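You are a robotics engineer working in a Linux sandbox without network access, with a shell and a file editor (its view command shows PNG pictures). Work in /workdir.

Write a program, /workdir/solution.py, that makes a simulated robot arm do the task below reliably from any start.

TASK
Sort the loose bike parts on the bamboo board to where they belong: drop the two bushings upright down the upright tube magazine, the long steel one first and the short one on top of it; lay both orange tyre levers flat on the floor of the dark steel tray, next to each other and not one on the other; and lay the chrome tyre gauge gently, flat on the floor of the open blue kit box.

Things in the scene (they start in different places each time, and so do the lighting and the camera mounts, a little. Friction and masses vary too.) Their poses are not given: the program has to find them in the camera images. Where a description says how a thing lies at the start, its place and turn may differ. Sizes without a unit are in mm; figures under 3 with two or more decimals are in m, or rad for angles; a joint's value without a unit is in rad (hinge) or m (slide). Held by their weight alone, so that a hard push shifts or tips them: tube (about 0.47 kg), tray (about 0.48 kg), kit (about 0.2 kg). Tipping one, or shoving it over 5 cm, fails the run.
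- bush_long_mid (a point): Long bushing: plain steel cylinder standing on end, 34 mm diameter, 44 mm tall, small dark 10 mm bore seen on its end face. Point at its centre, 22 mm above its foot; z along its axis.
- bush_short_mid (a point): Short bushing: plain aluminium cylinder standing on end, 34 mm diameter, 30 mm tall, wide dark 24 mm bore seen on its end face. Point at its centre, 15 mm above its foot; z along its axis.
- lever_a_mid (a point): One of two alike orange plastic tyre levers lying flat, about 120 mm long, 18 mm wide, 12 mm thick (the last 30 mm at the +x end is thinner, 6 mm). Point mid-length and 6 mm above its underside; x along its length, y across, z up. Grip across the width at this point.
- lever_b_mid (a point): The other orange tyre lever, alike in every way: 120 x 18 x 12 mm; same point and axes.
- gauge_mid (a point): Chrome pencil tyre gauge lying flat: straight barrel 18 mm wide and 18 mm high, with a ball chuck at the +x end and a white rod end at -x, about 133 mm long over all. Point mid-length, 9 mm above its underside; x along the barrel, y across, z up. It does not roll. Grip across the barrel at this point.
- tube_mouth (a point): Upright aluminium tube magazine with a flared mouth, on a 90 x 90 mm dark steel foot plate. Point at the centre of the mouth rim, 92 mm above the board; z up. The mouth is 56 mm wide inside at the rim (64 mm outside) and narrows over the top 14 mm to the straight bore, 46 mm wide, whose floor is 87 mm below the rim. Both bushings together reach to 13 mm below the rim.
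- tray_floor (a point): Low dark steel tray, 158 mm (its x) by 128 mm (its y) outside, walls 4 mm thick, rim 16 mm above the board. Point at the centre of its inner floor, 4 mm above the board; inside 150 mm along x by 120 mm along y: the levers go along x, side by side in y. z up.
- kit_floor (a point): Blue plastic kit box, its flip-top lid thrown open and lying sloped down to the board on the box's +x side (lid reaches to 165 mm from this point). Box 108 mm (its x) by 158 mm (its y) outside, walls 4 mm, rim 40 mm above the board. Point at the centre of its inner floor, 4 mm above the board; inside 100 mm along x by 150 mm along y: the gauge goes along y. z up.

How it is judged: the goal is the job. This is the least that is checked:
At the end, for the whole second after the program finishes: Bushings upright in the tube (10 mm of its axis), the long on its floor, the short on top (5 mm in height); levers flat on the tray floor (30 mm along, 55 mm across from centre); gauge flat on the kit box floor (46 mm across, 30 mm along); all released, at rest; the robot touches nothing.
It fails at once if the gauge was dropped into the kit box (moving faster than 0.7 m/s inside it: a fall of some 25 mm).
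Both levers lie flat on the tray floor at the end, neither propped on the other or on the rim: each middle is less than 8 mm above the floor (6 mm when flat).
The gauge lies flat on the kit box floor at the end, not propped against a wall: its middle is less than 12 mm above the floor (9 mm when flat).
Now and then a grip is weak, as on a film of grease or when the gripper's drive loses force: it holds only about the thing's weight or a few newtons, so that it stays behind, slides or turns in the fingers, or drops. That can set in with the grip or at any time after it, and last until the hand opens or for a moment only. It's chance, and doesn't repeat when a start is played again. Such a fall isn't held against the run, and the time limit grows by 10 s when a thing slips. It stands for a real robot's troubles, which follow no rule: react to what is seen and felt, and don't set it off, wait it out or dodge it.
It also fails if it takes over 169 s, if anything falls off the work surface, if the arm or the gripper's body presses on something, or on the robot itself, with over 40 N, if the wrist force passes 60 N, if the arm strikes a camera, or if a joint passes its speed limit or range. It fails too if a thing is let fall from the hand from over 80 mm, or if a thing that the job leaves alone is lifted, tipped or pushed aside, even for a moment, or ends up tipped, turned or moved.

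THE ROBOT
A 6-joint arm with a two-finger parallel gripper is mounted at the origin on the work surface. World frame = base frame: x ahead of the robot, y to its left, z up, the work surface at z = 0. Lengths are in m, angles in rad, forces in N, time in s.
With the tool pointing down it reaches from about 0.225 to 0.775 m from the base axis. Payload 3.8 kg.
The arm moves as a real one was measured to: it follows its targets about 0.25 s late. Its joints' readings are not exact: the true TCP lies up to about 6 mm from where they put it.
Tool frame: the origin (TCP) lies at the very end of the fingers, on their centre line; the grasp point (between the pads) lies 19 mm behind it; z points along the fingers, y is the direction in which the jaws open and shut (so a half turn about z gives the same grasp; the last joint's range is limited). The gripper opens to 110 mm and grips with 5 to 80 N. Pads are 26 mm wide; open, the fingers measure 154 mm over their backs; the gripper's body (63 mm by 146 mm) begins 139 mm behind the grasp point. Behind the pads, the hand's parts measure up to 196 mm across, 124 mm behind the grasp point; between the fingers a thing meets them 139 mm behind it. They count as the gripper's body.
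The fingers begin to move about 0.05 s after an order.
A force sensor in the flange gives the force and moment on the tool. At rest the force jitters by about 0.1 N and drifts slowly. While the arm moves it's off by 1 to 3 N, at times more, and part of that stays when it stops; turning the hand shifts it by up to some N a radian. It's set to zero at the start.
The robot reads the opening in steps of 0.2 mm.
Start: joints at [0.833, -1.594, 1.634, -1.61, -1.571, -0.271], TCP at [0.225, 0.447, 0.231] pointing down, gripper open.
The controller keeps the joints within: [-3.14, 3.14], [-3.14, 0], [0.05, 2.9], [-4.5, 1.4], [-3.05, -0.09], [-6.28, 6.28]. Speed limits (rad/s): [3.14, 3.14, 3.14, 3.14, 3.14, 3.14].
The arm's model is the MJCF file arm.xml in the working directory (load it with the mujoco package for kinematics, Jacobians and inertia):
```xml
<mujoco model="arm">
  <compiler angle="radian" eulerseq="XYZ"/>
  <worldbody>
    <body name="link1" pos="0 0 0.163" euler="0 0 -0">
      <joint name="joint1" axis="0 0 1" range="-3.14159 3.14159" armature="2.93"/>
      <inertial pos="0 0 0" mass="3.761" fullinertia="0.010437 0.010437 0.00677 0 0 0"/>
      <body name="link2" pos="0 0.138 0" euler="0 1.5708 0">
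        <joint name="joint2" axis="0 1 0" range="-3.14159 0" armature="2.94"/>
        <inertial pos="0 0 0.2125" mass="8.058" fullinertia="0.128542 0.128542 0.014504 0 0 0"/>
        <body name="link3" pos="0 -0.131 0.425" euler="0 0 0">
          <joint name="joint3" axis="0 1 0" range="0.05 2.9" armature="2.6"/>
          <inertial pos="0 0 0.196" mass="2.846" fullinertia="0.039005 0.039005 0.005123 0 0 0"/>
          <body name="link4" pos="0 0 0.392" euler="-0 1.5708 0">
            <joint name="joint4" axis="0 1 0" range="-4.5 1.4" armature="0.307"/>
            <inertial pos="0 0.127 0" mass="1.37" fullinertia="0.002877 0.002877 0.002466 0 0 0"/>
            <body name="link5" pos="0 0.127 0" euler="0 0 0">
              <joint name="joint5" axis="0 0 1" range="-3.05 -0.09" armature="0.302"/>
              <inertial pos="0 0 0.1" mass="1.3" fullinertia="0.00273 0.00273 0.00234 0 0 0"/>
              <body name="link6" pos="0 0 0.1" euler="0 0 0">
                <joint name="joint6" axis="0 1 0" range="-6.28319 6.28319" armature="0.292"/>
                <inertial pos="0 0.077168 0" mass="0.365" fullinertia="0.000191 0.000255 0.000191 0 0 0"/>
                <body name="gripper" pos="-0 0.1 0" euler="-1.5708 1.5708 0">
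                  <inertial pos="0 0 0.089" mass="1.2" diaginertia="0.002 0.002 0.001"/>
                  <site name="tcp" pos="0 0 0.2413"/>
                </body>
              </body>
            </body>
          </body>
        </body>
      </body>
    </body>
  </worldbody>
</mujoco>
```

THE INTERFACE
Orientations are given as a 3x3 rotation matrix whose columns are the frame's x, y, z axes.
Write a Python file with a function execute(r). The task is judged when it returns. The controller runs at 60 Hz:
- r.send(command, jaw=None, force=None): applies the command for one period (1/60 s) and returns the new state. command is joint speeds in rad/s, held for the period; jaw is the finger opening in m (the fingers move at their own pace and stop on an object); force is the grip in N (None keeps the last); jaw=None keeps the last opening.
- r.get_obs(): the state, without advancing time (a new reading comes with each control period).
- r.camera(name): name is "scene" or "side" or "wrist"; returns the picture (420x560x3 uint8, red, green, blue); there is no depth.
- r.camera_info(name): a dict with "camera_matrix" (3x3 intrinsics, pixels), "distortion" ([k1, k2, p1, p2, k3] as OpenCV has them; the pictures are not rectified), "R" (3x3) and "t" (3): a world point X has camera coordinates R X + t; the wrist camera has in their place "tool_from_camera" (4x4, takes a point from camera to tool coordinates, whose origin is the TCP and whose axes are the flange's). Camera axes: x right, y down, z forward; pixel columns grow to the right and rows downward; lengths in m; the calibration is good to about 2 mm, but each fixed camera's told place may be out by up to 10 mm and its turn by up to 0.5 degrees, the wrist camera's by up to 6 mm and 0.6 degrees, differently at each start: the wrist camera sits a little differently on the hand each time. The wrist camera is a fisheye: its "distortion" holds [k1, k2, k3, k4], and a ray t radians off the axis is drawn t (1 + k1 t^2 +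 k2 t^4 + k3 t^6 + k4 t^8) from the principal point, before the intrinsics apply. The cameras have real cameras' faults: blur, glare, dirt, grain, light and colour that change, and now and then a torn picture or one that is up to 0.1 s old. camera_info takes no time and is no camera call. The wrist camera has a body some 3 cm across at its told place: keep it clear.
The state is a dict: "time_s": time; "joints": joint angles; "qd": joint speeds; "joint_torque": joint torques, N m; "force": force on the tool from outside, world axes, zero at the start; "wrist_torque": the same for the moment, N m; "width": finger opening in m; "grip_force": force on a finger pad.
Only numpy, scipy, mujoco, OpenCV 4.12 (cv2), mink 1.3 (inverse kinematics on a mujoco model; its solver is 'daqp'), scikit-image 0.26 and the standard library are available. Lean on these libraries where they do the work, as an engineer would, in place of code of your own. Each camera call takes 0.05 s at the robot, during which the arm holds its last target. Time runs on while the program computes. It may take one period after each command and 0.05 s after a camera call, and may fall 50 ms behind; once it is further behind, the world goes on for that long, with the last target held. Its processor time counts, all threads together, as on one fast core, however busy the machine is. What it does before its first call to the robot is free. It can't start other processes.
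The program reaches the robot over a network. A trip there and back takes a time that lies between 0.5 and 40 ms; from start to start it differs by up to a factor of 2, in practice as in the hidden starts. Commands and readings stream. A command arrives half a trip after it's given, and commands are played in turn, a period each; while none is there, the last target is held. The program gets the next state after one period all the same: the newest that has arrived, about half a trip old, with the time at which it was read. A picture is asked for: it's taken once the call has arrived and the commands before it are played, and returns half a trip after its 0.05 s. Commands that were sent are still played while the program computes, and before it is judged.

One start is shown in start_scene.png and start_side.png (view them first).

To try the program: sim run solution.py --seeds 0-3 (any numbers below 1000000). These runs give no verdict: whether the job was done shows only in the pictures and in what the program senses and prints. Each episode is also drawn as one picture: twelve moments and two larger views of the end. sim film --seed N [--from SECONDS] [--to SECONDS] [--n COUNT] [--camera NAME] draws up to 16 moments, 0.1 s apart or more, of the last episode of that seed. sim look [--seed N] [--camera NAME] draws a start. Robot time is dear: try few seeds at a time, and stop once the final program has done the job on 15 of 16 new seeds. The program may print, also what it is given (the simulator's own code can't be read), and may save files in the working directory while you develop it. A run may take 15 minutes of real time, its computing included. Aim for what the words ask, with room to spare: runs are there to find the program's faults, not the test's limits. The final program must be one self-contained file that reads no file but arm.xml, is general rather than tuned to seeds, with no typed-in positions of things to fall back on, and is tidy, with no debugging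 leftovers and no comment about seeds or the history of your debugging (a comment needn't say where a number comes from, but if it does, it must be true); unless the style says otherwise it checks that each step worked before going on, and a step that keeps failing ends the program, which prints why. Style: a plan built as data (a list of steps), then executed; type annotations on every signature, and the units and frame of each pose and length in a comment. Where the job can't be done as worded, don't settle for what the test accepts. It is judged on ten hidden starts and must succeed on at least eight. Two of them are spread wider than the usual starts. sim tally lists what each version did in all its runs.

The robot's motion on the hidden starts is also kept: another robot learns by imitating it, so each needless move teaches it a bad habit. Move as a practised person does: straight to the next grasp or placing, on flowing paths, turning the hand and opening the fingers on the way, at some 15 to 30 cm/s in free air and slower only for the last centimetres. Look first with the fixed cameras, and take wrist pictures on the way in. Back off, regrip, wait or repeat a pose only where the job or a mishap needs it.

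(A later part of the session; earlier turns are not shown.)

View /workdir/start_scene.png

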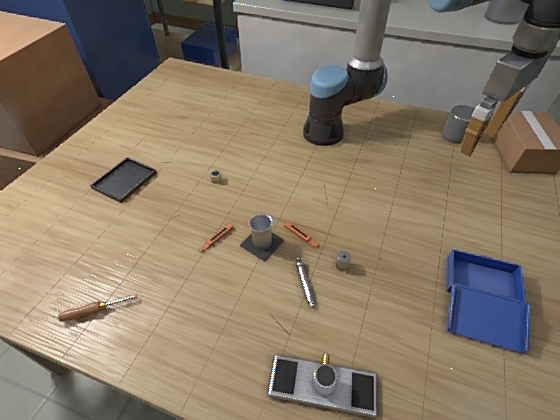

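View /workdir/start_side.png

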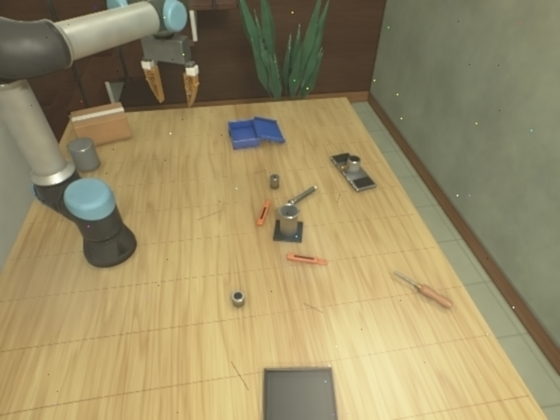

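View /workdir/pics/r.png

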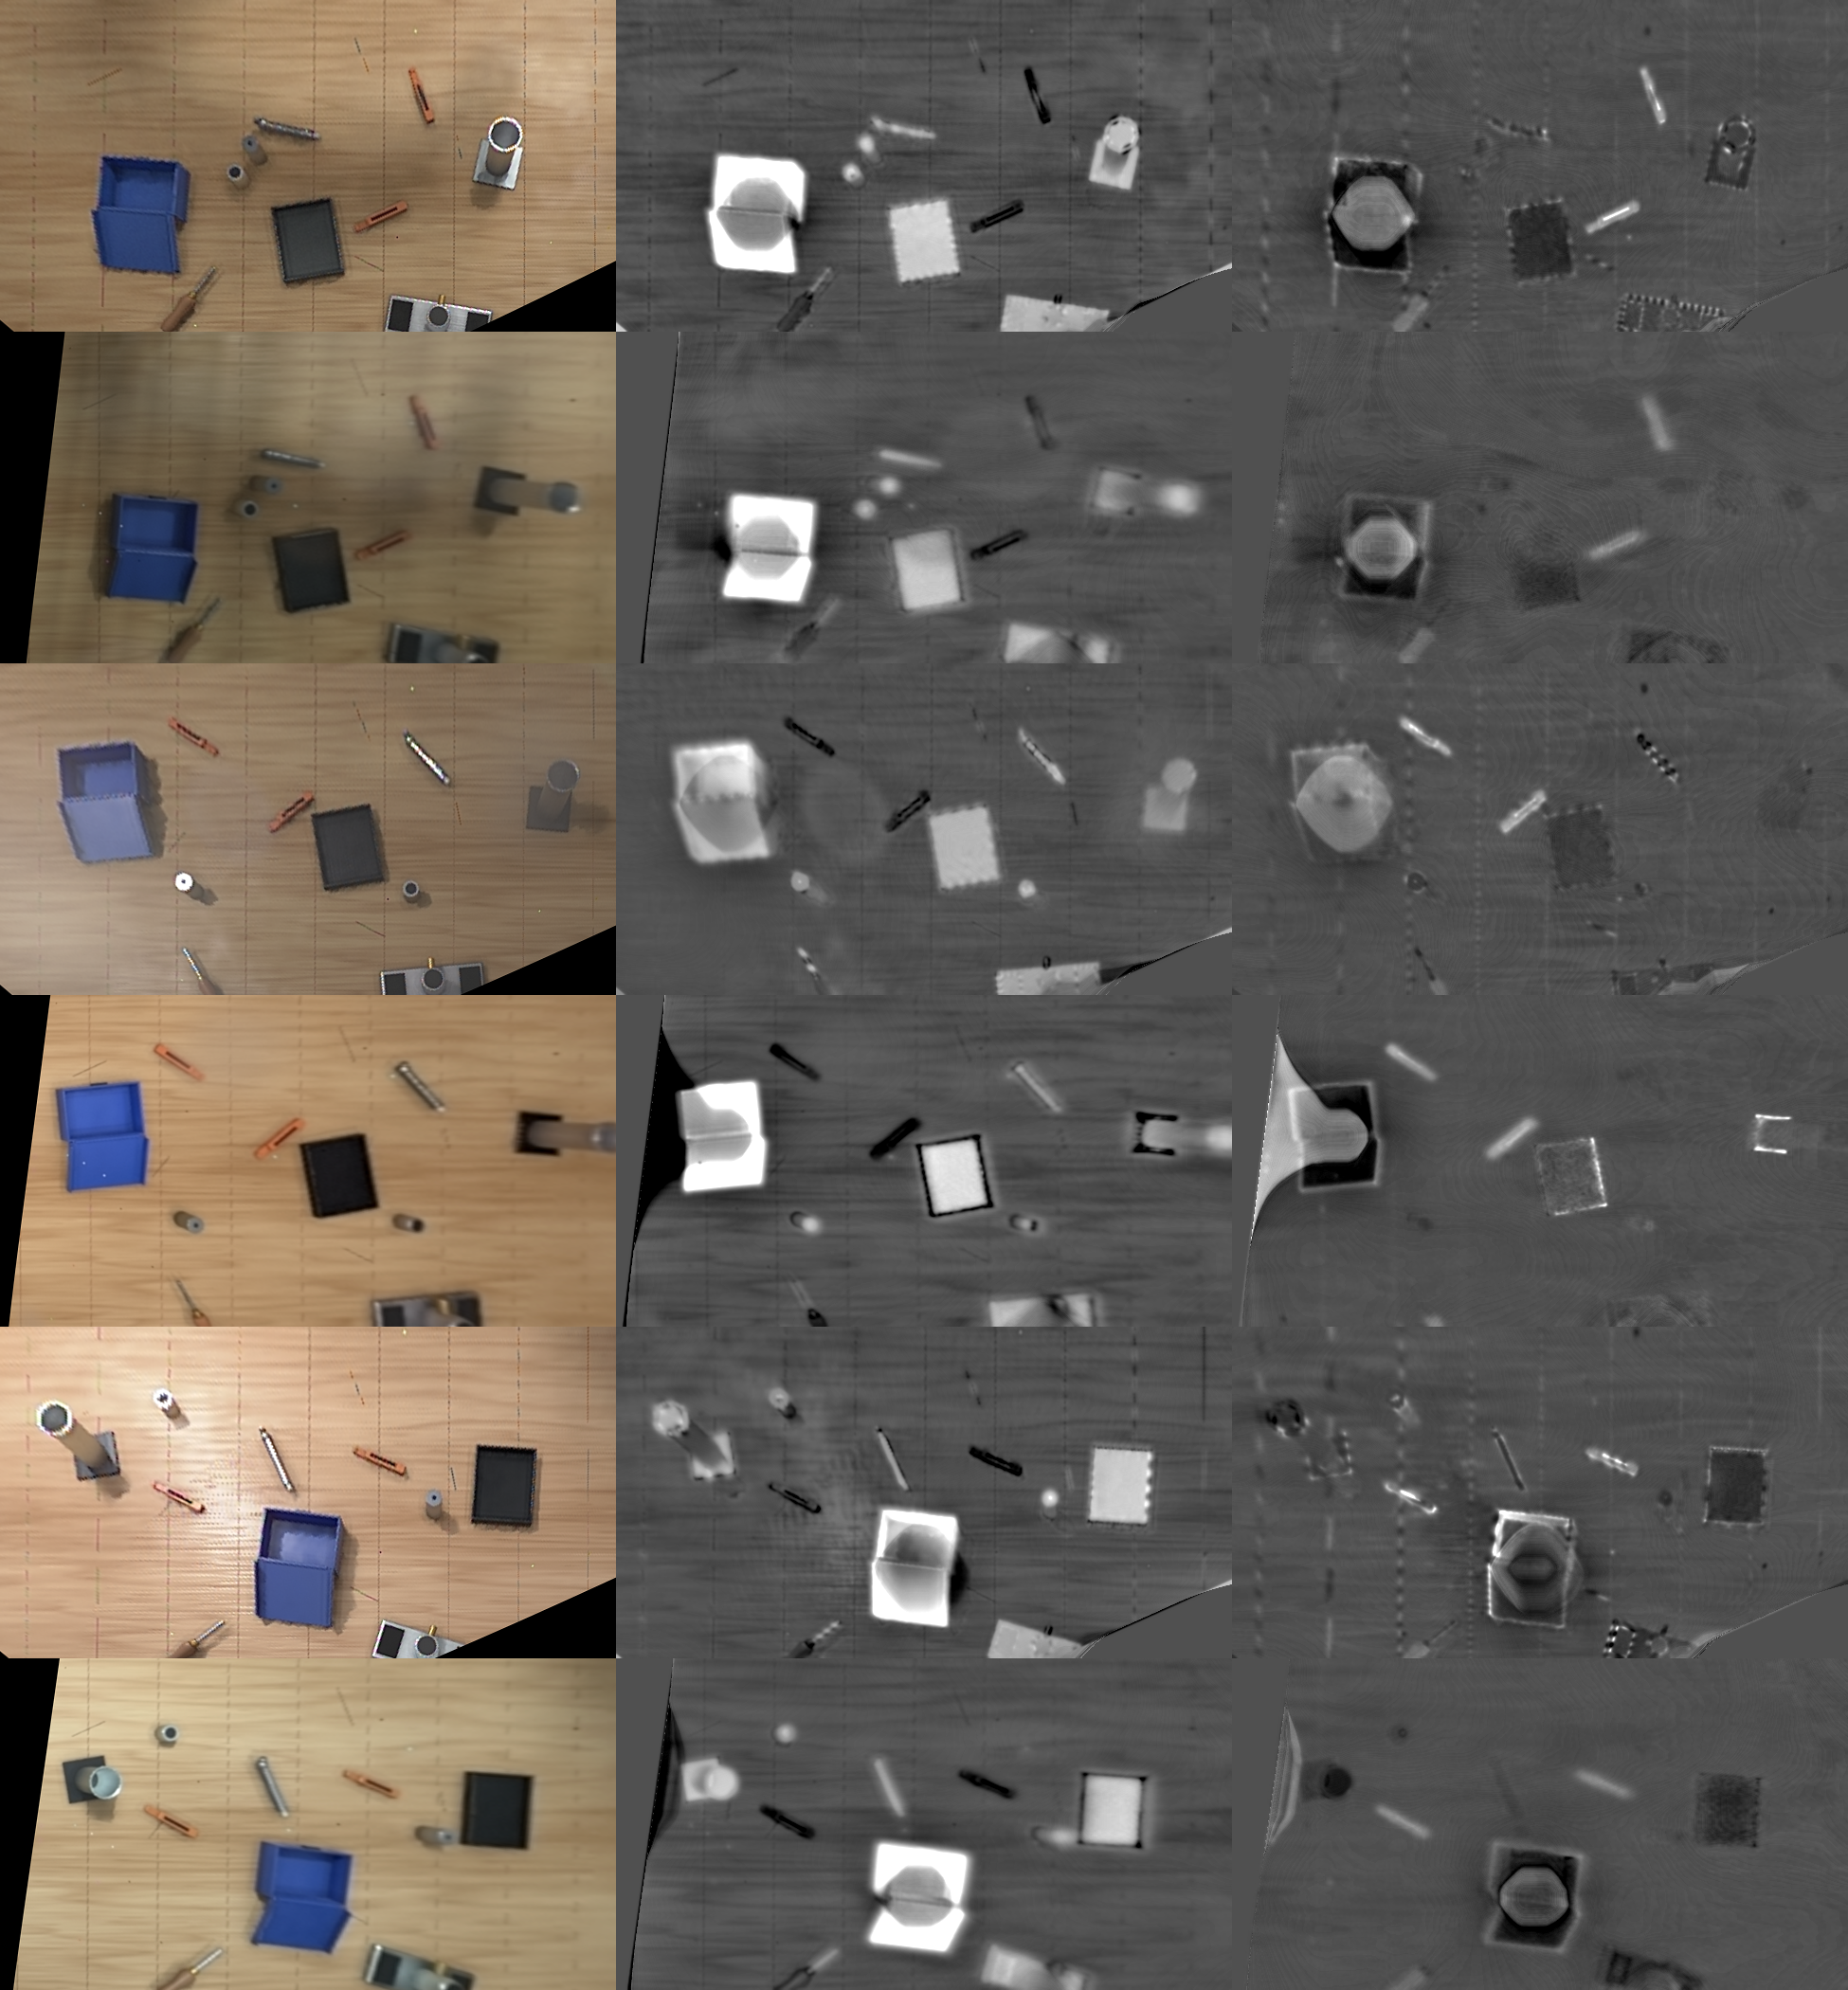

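```bash
cd /workdir; cat > dev/probe2.py <<'E'
import numpy as np, pickle, mujoco, mink, time
def execute(r):
    m=mujoco.MjModel.from_xml_path('arm.xml'); cfg=mink.Configuration(m)
    task=mink.FrameTask('tcp','site',1.,1.)
    o=r.get_obs(); cfg.update(o['joints'])
    T=cfg.get_transform_frame_to_world('tcp','site').as_matrix(); print(T.round(3))
    cur=np.r_[T[:3,3],np.arctan2(T[1,0],T[0,0])]
    log=[];pics=[]
    def step(p,jaw=None):
        c,s=np.cos(p[3]),np.sin(p[3]); T=np.eye(4);T[:3,:3]=[[c,s,0],[s,-c,0],[0,0,-1]];T[:3,3]=p[:3]
        task.set_target(mink.SE3.from_matrix(T)); v=mink.solve_ik(cfg,[task],1/60,'daqp',damping=1e-8)
        cfg.integrate_inplace(v,1/60); o=r.send(v,jaw,30); log.append((p.copy(),cfg.q.copy(),o)); return o
    def go(p,jaw=None,w=40):
        nonlocal cur
        p=np.array(p,float); n=int(60*max(.7,np.linalg.norm(p[:3]-cur[:3])/.2,abs(p[3]-cur[3])/1.))
        for i in range(1,n+1):
            u=i/n; step(cur+(p-cur)*u*u*(3-2*u),jaw)
        cur=p
        for i in range(w): step(p)
        o=r.get_obs(); im=r.camera('wrist'); pics.append((o,im,r.get_obs()))
    y0=cur[3]; Y=np.pi if y0>0 else -np.pi
    for p in [(.545,.40,.2,Y),(.545,.40,.13,Y),(.40,.24,.15,Y),(.40,.24,.05,Y+.25),(.47,-.042,.15,Y+1.35),(.47,-.042,.065,Y+1.35),(.55,-.12,.07,Y),(.59,-.34,.15,Y),(.59,-.34,.08,Y-1.5),(.70,0,.15,Y),(.70,0,.06,Y)]:
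        go(p)
    go((.45,.1,.06,Y),.06); go((.45,.1,.04,Y),.034); go((.45,.1,.015,Y),.018)
    f0=r.get_obs()['force'].copy()
    for i in range(200):
        cur[2]-=.01/60; o=step(cur)
        if o['force'][2]-f0[2]>5: break
    print('touch',len(log),cur)
    for i in range(10):
        cur[2]+=.01/60; o=step(cur)
    for i in range(30): step(cur)
    go((.45,.1,.05,Y),0)
    pickle.dump(dict(log=log,pics=pics,info=r.camera_info('wrist')),open('data/m10.pkl','wb'))
E
sim run dev/probe2.py --seeds 10
cat > dev/a.py <<'E'
import pickle,cv2,numpy as np,mujoco
d=pickle.load(open('data/m10.pkl','rb'))
ims=[p[1] for p in d['pics']]
cv2.imwrite('pics/w.png',np.vstack([np.hstack(ims[i*3:i*3+3]) for i in range(5)])[...,::-1])
m=mujoco.MjModel.from_xml_path('arm.xml');D=mujoco.MjData(m)
def fk(q): D.qpos[:]=q;mujoco.mj_kinematics(m,D);return D.site_xpos[0].copy()
np.set_printoptions(precision=4,suppress=True,linewidth=200)
for p in d['pics'][:4]: print(p[0]['time_s'],p[2]['time_s'])
L=d['log']
for i in list(range(0,150,6))+list(range(len(L)-150,len(L)-70,3)):
    p,q,o=L[i]; print(i,round(o['time_s'],3),p[:3],fk(o['joints']),o['force'].round(1),o['width'])
E
python dev/a.py
```

View /workdir/pics/w.png

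```text
seed 10: ran (31.38 s)
  peaks (forces smoothed over 0.04 s; joint_speed as a share of its limit): {'wrist_N': 25.68, 'joint_speed': 0.52}
  printed:
    [[-0.45  -0.893 -0.     0.225]
     [-0.893  0.45  -0.     0.447]
     [ 0.     0.    -1.     0.231]
     [ 0.     0.     0.     1.   ]]
    touch 1608 [ 0.45        0.1        -0.0035     -3.14159265]
seed 10 drawn, picture: /workdir/pics/film_21_10.png
1 run
2.2667 2.35
3.7167 3.8
5.55 5.6333
7.0 7.0833
0 0.0 [0.2251 0.4465 0.2311] [0.225  0.4465 0.2311] [0. 0. 0.] 0.1104
6 0.1 [0.2298 0.4458 0.2306] [0.225  0.4465 0.2311] [ 0.1  0.1 -0. ] 0.1104
12 0.2 [0.2407 0.4442 0.2296] [0.2257 0.4464 0.2311] [-0.3  0.2 -0.3] 0.1104
18 0.3 [0.257  0.4419 0.228 ] [0.2291 0.446  0.2308] [-1.7  0.4  0.4] 0.1104
24 0.4 [0.2778 0.4388 0.226 ] [0.2369 0.4449 0.23  ] [-1.7 -0.3  0.1] 0.1104
30 0.5 [0.3022 0.4353 0.2236] [0.2495 0.4433 0.2288] [-0.7  0.1  2.1] 0.1104
36 0.6 [0.3292 0.4314 0.221 ] [0.2666 0.441  0.2272] [-1.2  1.   0.7] 0.1104
42 0.7 [0.3579 0.4272 0.2182] [0.2877 0.4382 0.2253] [ 0.9  0.8 -1.1] 0.1104
48 0.8 [0.3875 0.4229 0.2153] [0.312 0.435 0.223] [-1.9  0.7 -1.2] 0.1104
54 0.9 [0.417  0.4186 0.2124] [0.3386 0.4313 0.2205] [-0.4  2.1 -0.4] 0.1104
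60 1.0 [0.4455 0.4145 0.2097] [0.3668 0.4274 0.2179] [ 0.8  0.4 -0.7] 0.1104
66 1.1 [0.4721 0.4106 0.2071] [0.3956 0.4233 0.2152] [ 1.5  1.4 -0.8] 0.1104
72 1.2 [0.4959 0.4071 0.2048] [0.424  0.4191 0.2124] [ 0.9  2.7 -0.6] 0.1104
78 1.3 [0.516  0.4042 0.2028] [0.4513 0.415  0.2098] [3.  1.7 1. ] 0.1104
84 1.4 [0.5315 0.402  0.2013] [0.4764 0.4112 0.2073] [ 0.2  1.2 -0.1] 0.1104
90 1.5 [0.5415 0.4005 0.2003] [0.4984 0.4077 0.205 ] [2.1 1.2 0.1] 0.1104
96 1.6 [0.545 0.4   0.2  ] [0.5165 0.4048 0.2031] [ 1.5  0.9 -0.5] 0.1104
102 1.7 [0.545 0.4   0.2  ] [0.5297 0.4026 0.2016] [2.9 1.2 1.2] 0.1104
108 1.8 [0.545 0.4   0.2  ] [0.5376 0.4012 0.2008] [2.2 2.1 1. ] 0.1104
114 1.9 [0.545 0.4   0.2  ] [0.5415 0.4006 0.2003] [ 1.2  2.5 -0.2] 0.1104
120 2.0 [0.545 0.4   0.2  ] [0.5434 0.4003 0.2001] [ 1.   2.1 -0.2] 0.1104
126 2.1 [0.545 0.4   0.2  ] [0.5443 0.4001 0.2   ] [ 1.2  2.3 -0.3] 0.1104
132 2.2 [0.545 0.4   0.2  ] [0.5447 0.4    0.2   ] [ 1.1  1.7 -0.1] 0.1104
138 2.383 [0.545  0.4    0.1995] [0.5449 0.4    0.2   ] [ 0.8  1.9 -0. ] 0.1104
144 2.483 [0.545  0.4    0.1933] [0.545 0.4   0.2  ] [1.3 1.8 0.1] 0.1104
1580 27.5 [0.45  0.1   0.001] [0.45   0.1    0.0037] [1.6 1.9 0.3] 0.018000000000000002
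1583 27.55 [0.45   0.1    0.0005] [0.45   0.1    0.0032] [1.7 1.5 0.4] 0.018000000000000002
1586 27.6 [ 0.45  0.1  -0.  ] [0.45   0.1    0.0027] [ 1.6  2.  -0.1] 0.018000000000000002
1589 27.65 [ 0.45    0.1    -0.0005] [0.45   0.1    0.0022] [1.3 1.8 0.3] 0.018000000000000002
1592 27.7 [ 0.45   0.1   -0.001] [0.45   0.1    0.0017] [1.4 1.4 0.2] 0.018000000000000002
1595 27.75 [ 0.45    0.1    -0.0015] [0.45   0.1    0.0012] [1.7 1.3 0.3] 0.018000000000000002
1598 27.8 [ 0.45   0.1   -0.002] [0.45   0.1    0.0007] [1.8 1.6 0.7] 0.018000000000000002
1601 27.85 [ 0.45    0.1    -0.0025] [0.45   0.1    0.0002] [1.7 1.4 0.3] 0.018000000000000002
1604 27.9 [ 0.45   0.1   -0.003] [ 0.45    0.1    -0.0003] [1.2 1.6 0.9] 0.018000000000000002
1607 27.95 [ 0.45    0.1    -0.0035] [ 0.4501  0.1    -0.0007] [0.  1.6 5.7] 0.018000000000000002
1610 28.0 [ 0.45   0.1   -0.003] [ 0.4502  0.1    -0.001 ] [-2.1  1.9 11.6] 0.018000000000000002
1613 28.05 [ 0.45    0.1    -0.0025] [ 0.4503  0.1    -0.0013] [-4.3  1.6 17.8] 0.018000000000000002
1616 28.1 [ 0.45   0.1   -0.002] [ 0.4504  0.1    -0.0015] [-6.4  1.7 22.6] 0.018000000000000002
1619 28.15 [ 0.45    0.1    -0.0018] [ 0.4504  0.1    -0.0016] [-7.3  1.6 24.8] 0.018000000000000002
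1622 28.2 [ 0.45    0.1    -0.0018] [ 0.4504  0.1    -0.0016] [-7.7  1.9 24.6] 0.018000000000000002
1625 28.25 [ 0.45    0.1    -0.0018] [ 0.4504  0.1    -0.0015] [-6.8  1.8 22.9] 0.018000000000000002
1628 28.3 [ 0.45    0.1    -0.0018] [ 0.4504  0.1    -0.0014] [-6.1  1.4 20.8] 0.018000000000000002
1631 28.35 [ 0.45    0.1    -0.0018] [ 0.4504  0.1    -0.0014] [-5.5  1.8 19.4] 0.018000000000000002
1634 28.4 [ 0.45    0.1    -0.0018] [ 0.4504  0.1    -0.0013] [-5.2  2.  18.6] 0.018000000000000002
1637 28.45 [ 0.45    0.1    -0.0018] [ 0.4504  0.1    -0.0013] [-4.7  1.7 17.9] 0.018000000000000002
1640 28.5 [ 0.45    0.1    -0.0018] [ 0.4504  0.1    -0.0013] [-4.4  1.9 17.3] 0.018000000000000002
1643 28.55 [ 0.45    0.1    -0.0018] [ 0.4503  0.1    -0.0012] [-4.4  2.  16.9] 0.018000000000000002
1646 28.6 [ 0.45    0.1    -0.0018] [ 0.4503  0.1    -0.0012] [-4.2  1.6 16.7] 0.018000000000000002
1649 28.65 [ 0.45    0.1    -0.0015] [ 0.4503  0.1    -0.0012] [-4.1  1.9 16.5] 0.018000000000000002
1652 28.7 [0.45   0.1    0.0002] [ 0.4503  0.1    -0.0012] [-4.2  1.8 16.5] 0.018000000000000002
1655 28.75 [0.45   0.1    0.0031] [ 0.4507  0.1    -0.0011] [ 0.9  1.7 12.5] 0.00936
1658 28.8 [0.45  0.1   0.007] [ 0.4508  0.1    -0.0009] [1.9 1.7 9. ] 0.00336
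```

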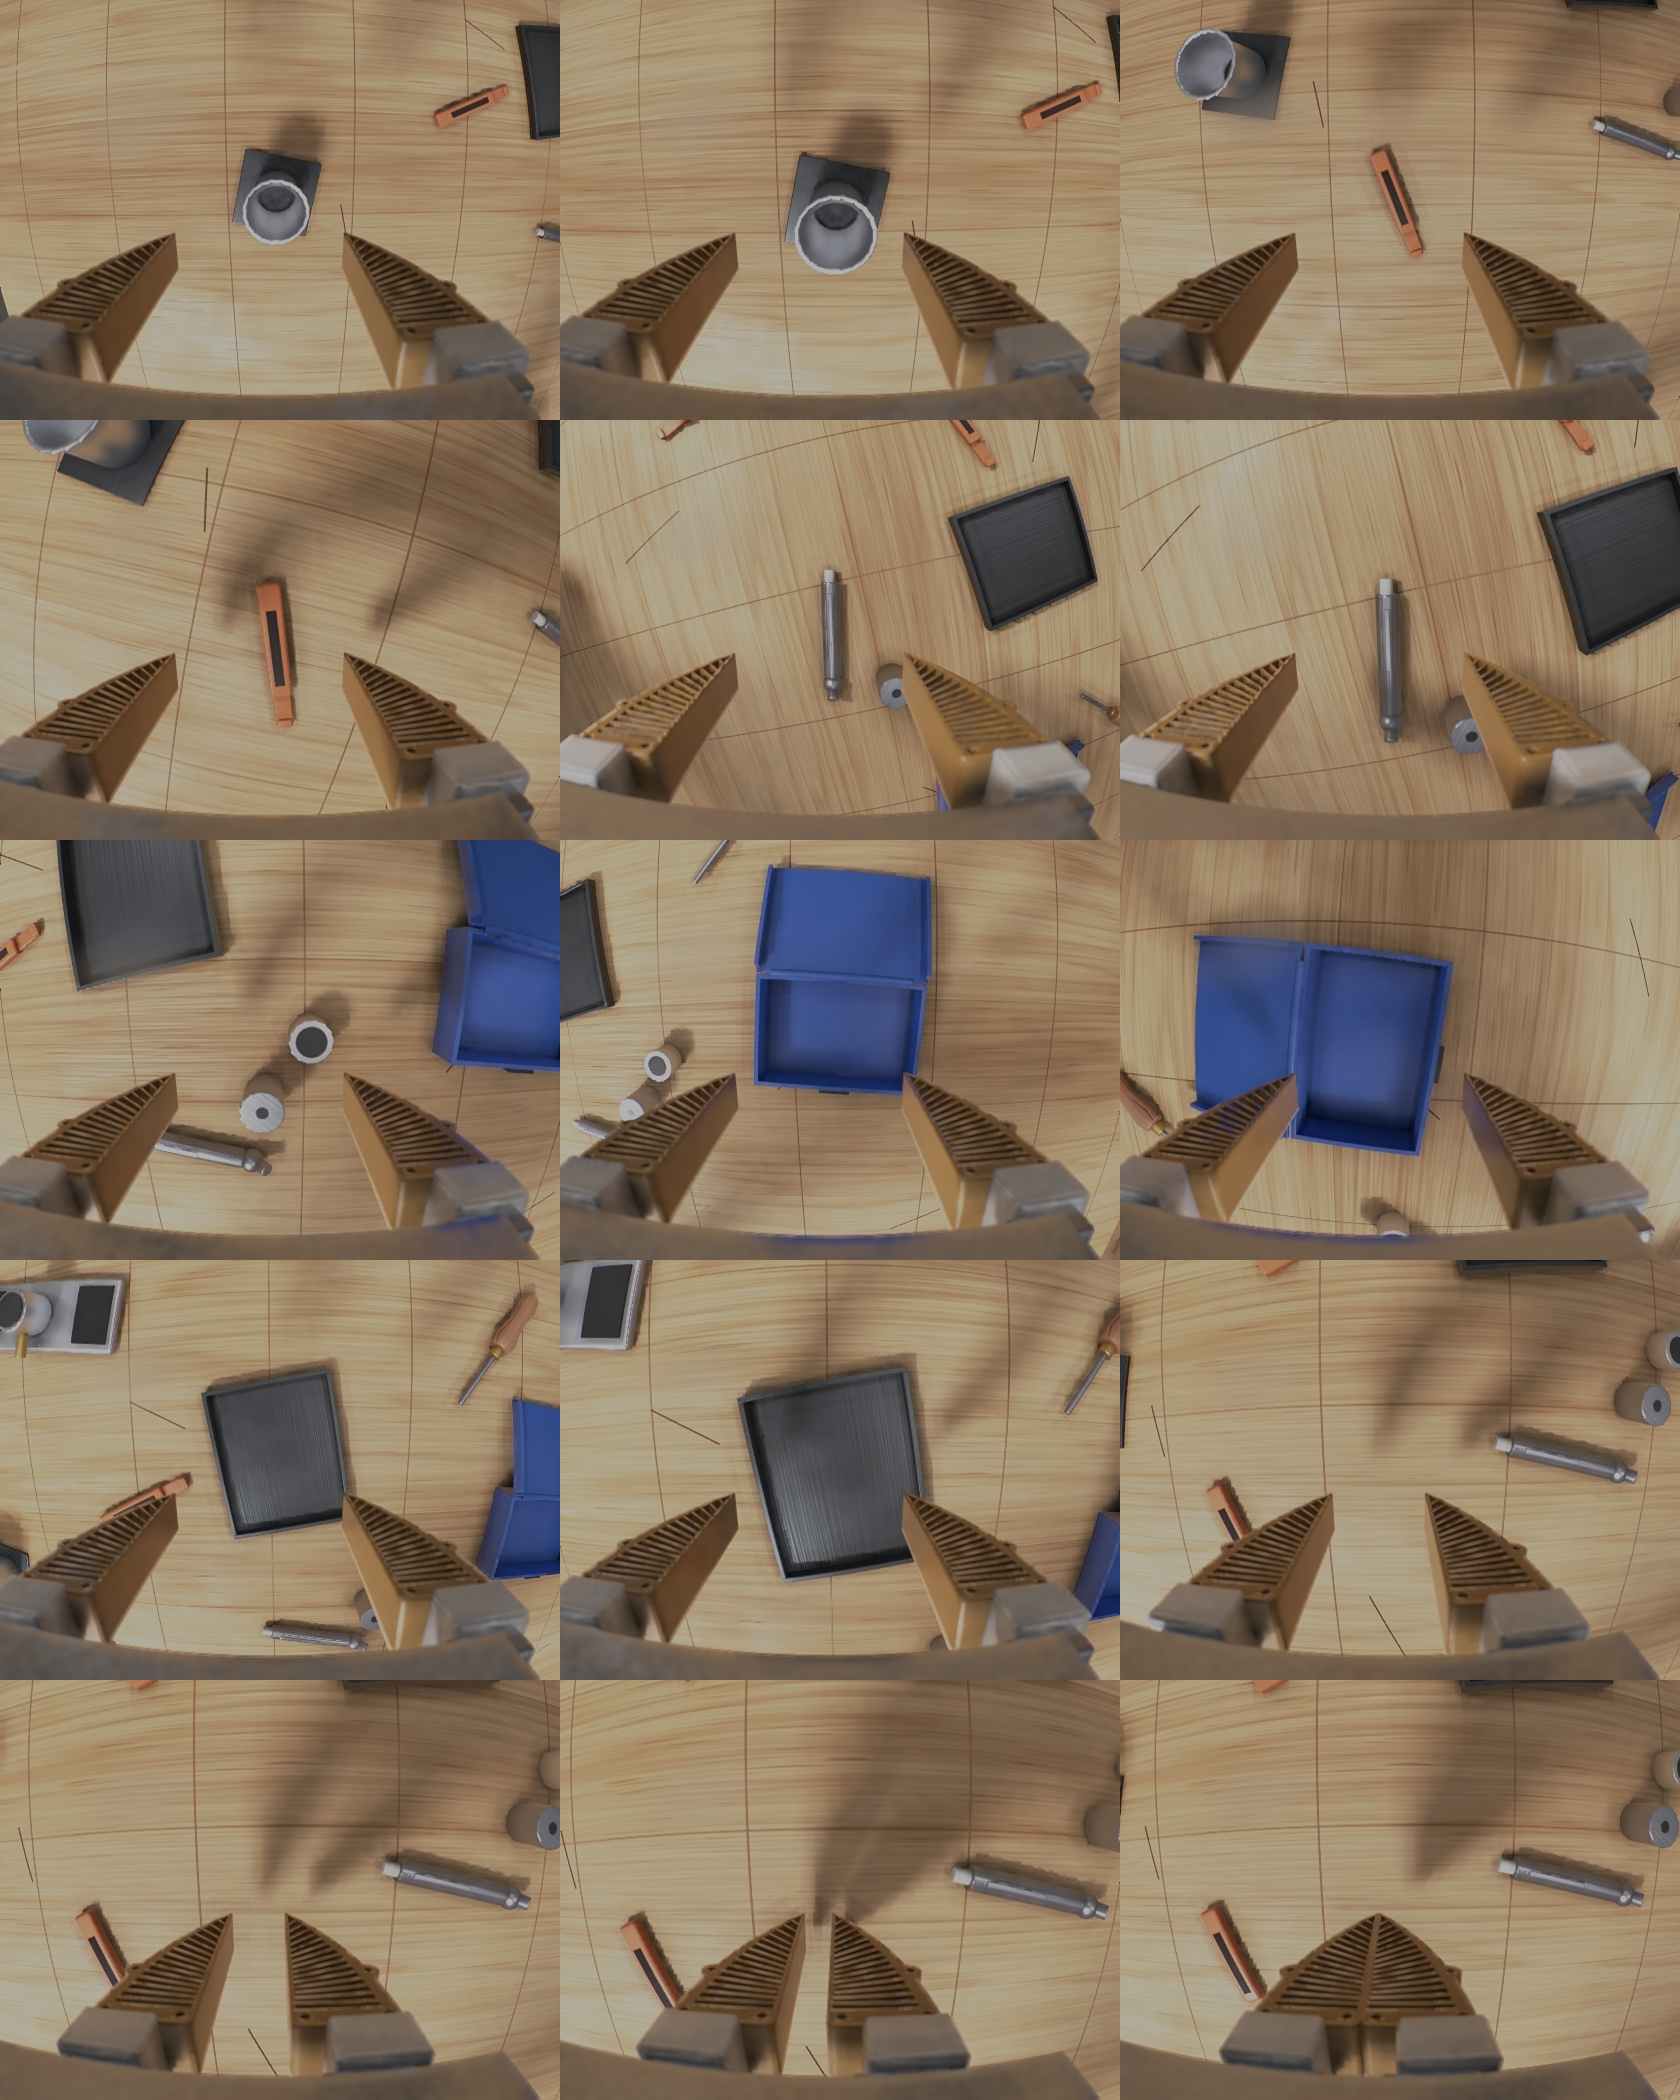

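```bash
cd /workdir; cat > dev/b.py <<'E'
import pickle,cv2,numpy as np
rows=[]
for s in range(20):
    d=pickle.load(open(f'data/s{s}.pkl','rb')); i=d['wrist_info']
    T=np.linalg.inv(i['tool_from_camera'])
    P=np.array([[x,y,0] for x in(-.013,0,.013) for y in(-.0552,.0552)])@T[:3,:3].T+T[:3,3]
    uv=cv2.fisheye.projectPoints(P[None],np.zeros(3),np.zeros(3),i['camera_matrix'],i['distortion'])[0][0]
    print(s,i['tool_from_camera'][:3,3].round(4),uv[:2].round(1).ravel())
    im=cv2.resize(d['wrist'][0][205:305,130:390],None,fx=2,fy=2,interpolation=cv2.INTER_CUBIC)
    for u in uv: cv2.circle(im,tuple(((u-[130,205])*2+.5).round().astype(int)),1,(0,255,0),-1)
    rows.append(im)
cv2.imwrite('pics/w.png',np.vstack([np.hstack(rows[i*3:i*3+3]) for i in range(6)])[...,::-1])
d=pickle.load(open('data/m10.pkl','rb'));p=d['pics']
c=[p[3][1][140:330,235:315],p[5][1][140:330,230:310],p[6][1][160:350,225:345],p[1][1][120:310,215:340]]
cv2.imwrite('pics/w2.png',cv2.resize(np.hstack(c),None,fx=4,fy=4,interpolation=cv2.INTER_CUBIC)[...,::-1])
E
python dev/b.py
```

View /workdir/pics/w.png

View /workdir/pics/w2.png

```text
0 [-0.0811 -0.0089 -0.2212] [352.2 228.9 180.6 228.8]
1 [-0.0811 -0.0089 -0.2212] [352.2 228.9 180.6 228.8]
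2 [-0.0811 -0.0089 -0.2212] [352.2 228.9 180.6 228.8]
3 [-0.0811 -0.0089 -0.2212] [352.2 228.9 180.6 228.8]
4 [-0.0811 -0.0089 -0.2212] [352.2 228.9 180.6 228.8]
5 [-0.0811 -0.0089 -0.2212] [352.2 228.9 180.6 228.8]
6 [-0.0811 -0.0089 -0.2212] [352.2 228.9 180.6 228.8]
7 [-0.0811 -0.0089 -0.2212] [352.2 228.9 180.6 228.8]
8 [-0.0811 -0.0089 -0.2212] [352.2 228.9 180.6 228.8]
9 [-0.0811 -0.0089 -0.2212] [352.2 228.9 180.6 228.8]
10 [-0.0811 -0.0089 -0.2212] [352.2 228.9 180.6 228.8]
11 [-0.0811 -0.0089 -0.2212] [352.2 228.9 180.6 228.8]
12 [-0.0811 -0.0089 -0.2212] [352.2 228.9 180.6 228.8]
13 [-0.0811 -0.0089 -0.2212] [352.2 228.9 180.6 228.8]
14 [-0.0811 -0.0089 -0.2212] [352.2 228.9 180.6 228.8]
15 [-0.0811 -0.0089 -0.2212] [352.2 228.9 180.6 228.8]
16 [-0.0811 -0.0089 -0.2212] [352.2 228.9 180.6 228.8]
17 [-0.0811 -0.0089 -0.2212] [352.2 228.9 180.6 228.8]
18 [-0.0811 -0.0089 -0.2212] [352.2 228.9 180.6 228.8]
19 [-0.0811 -0.0089 -0.2212] [352.2 228.9 180.6 228.8]
```

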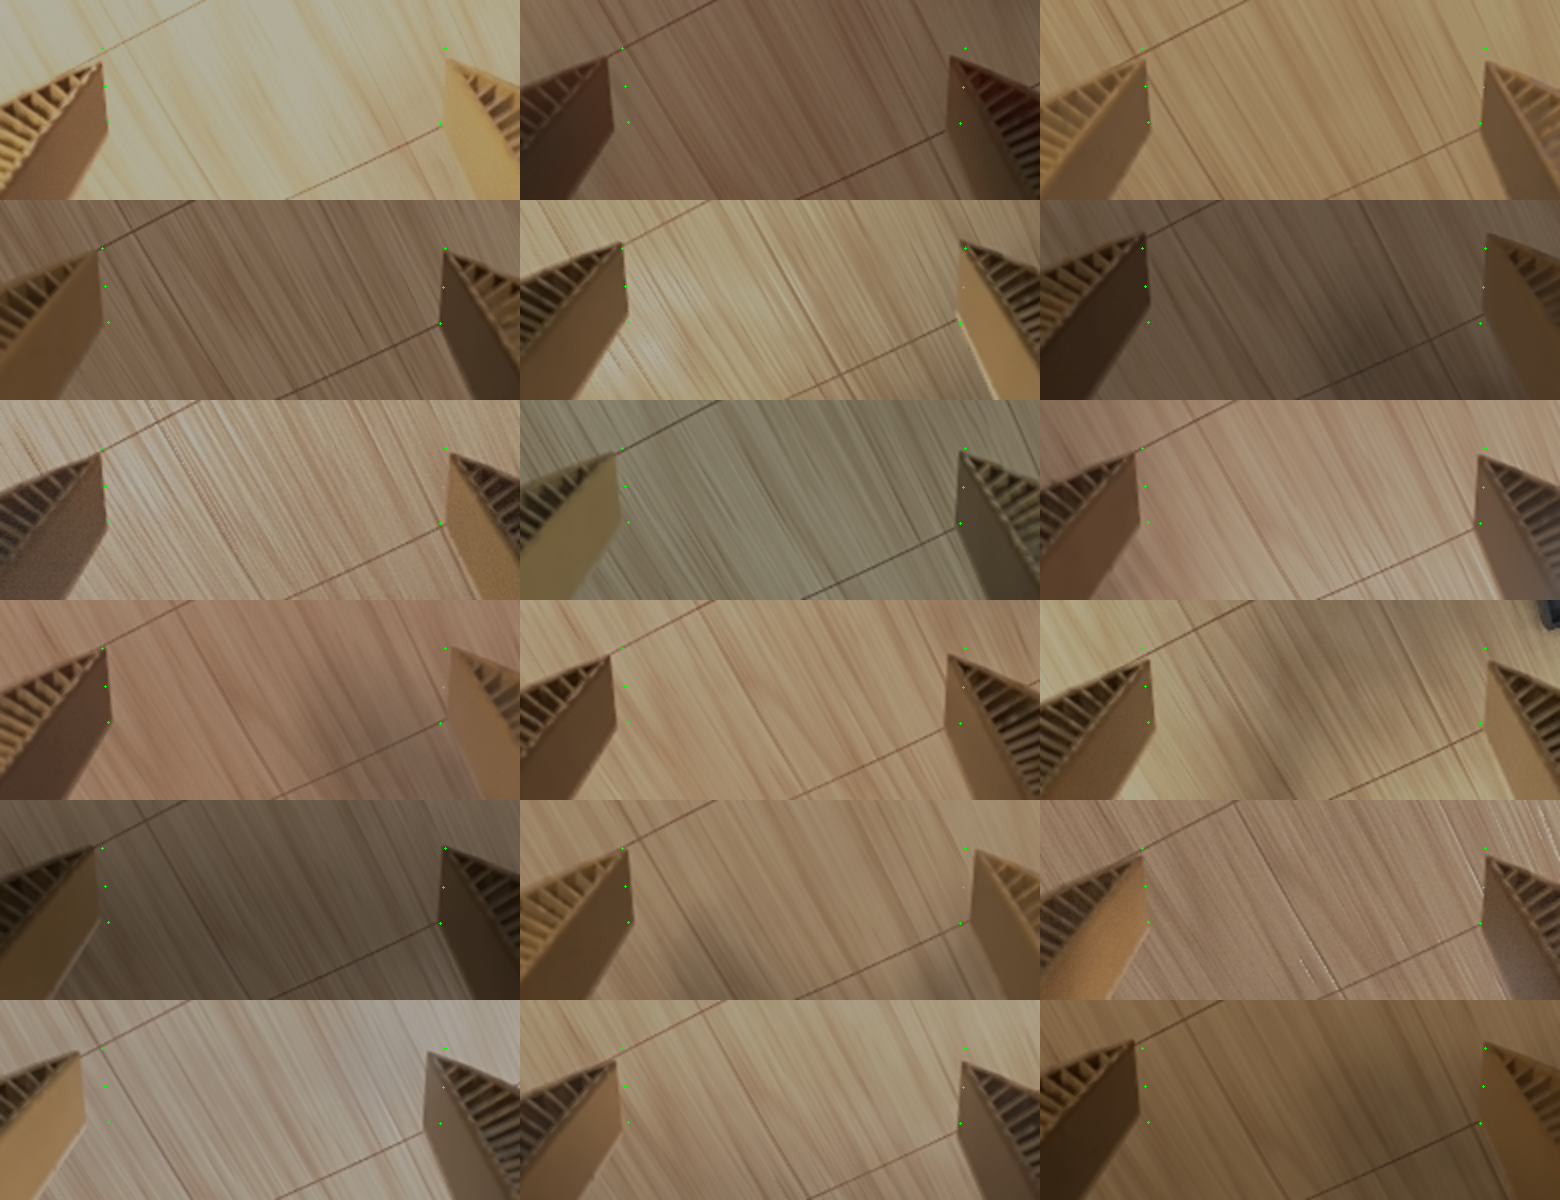

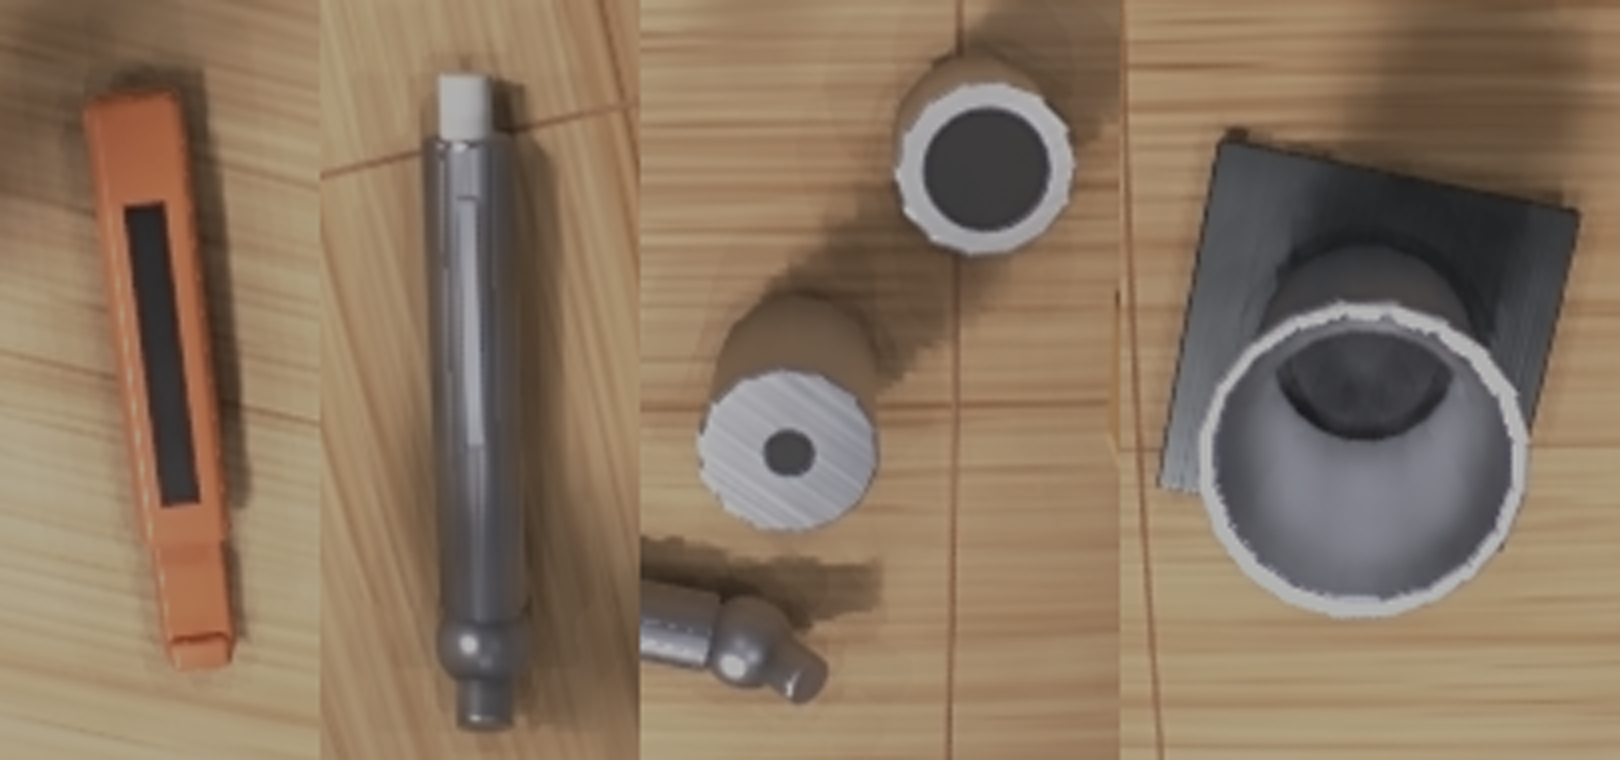

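```bash
cd /workdir; cat > dev/c.py <<'E'
import pickle,cv2,numpy as np,mujoco
d=pickle.load(open('data/m10.pkl','rb'));p=d['pics'];i=d['info']
m=mujoco.MjModel.from_xml_path('arm.xml');D=mujoco.MjData(m)
def fk(q):
    D.qpos[:]=q;mujoco.mj_kinematics(m,D);T=np.eye(4);T[:3,3]=D.site_xpos[0];T[:3,:3]=D.site_xmat[0].reshape(3,3);return T
M=i['tool_from_camera'].copy(); M[:3,3]+=[-.0019,-.0045,-.001]
def proj(P,T):
    T=np.linalg.inv(T);Q=P.reshape(-1,3)@T[:3,:3].T+T[:3,3]
    return cv2.fisheye.projectPoints(Q[None],np.zeros(3),np.zeros(3),i['camera_matrix'],i['distortion'])[0].reshape(*P.shape[:-1],2).astype(np.float32)
def patch(k,o,a,b,na,nb,res,tool=False):
    A,B=np.meshgrid((np.arange(na)-na//2)*res,(np.arange(nb)-nb//2)*res)
    P=np.array(o)+A[...,None]*a+B[...,None]*b
    im=cv2.remap(p[k][1],proj(P,M if tool else fk(p[k][2]['joints'])@M),None,cv2.INTER_CUBIC)
    g=int(round(.01/res))
    im[nb//2%g::g,::4]=(0,255,0);im[::4,na//2%g::g]=(0,255,0);im[nb//2,::2]=(255,0,0);im[::2,na//2]=(255,0,0)
    return im
e=lambda t:(np.array([np.cos(t),np.sin(t),0]),np.array([-np.sin(t),np.cos(t),0]))
X,Y,Z=np.eye(3)
a=[patch(3,(.40,.24,.012),*e(.35+np.pi),800,250,.0002),patch(5,(.47,-.042,.009),*e(1.37+np.pi),800,250,.0002),
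 patch(3,(0,.0552,-.06),Z,X,800,250,.0002,1),patch(3,(0,-.0552,-.06),Z,X,800,250,.0002,1),patch(3,(-.013,.0652,-.06),Z,Y,800,250,.0002,1)]
b=[patch(8,(.64,-.34,.04),*e(-.07),800,625,.0004),patch(7,(.64,-.34,.005),*e(-.07),800,625,.0004)]
cv2.imwrite('pics/w.png',np.hstack([np.vstack(a),np.vstack(b)])[...,::-1])
E
python dev/c.py
```

View /workdir/pics/w.png

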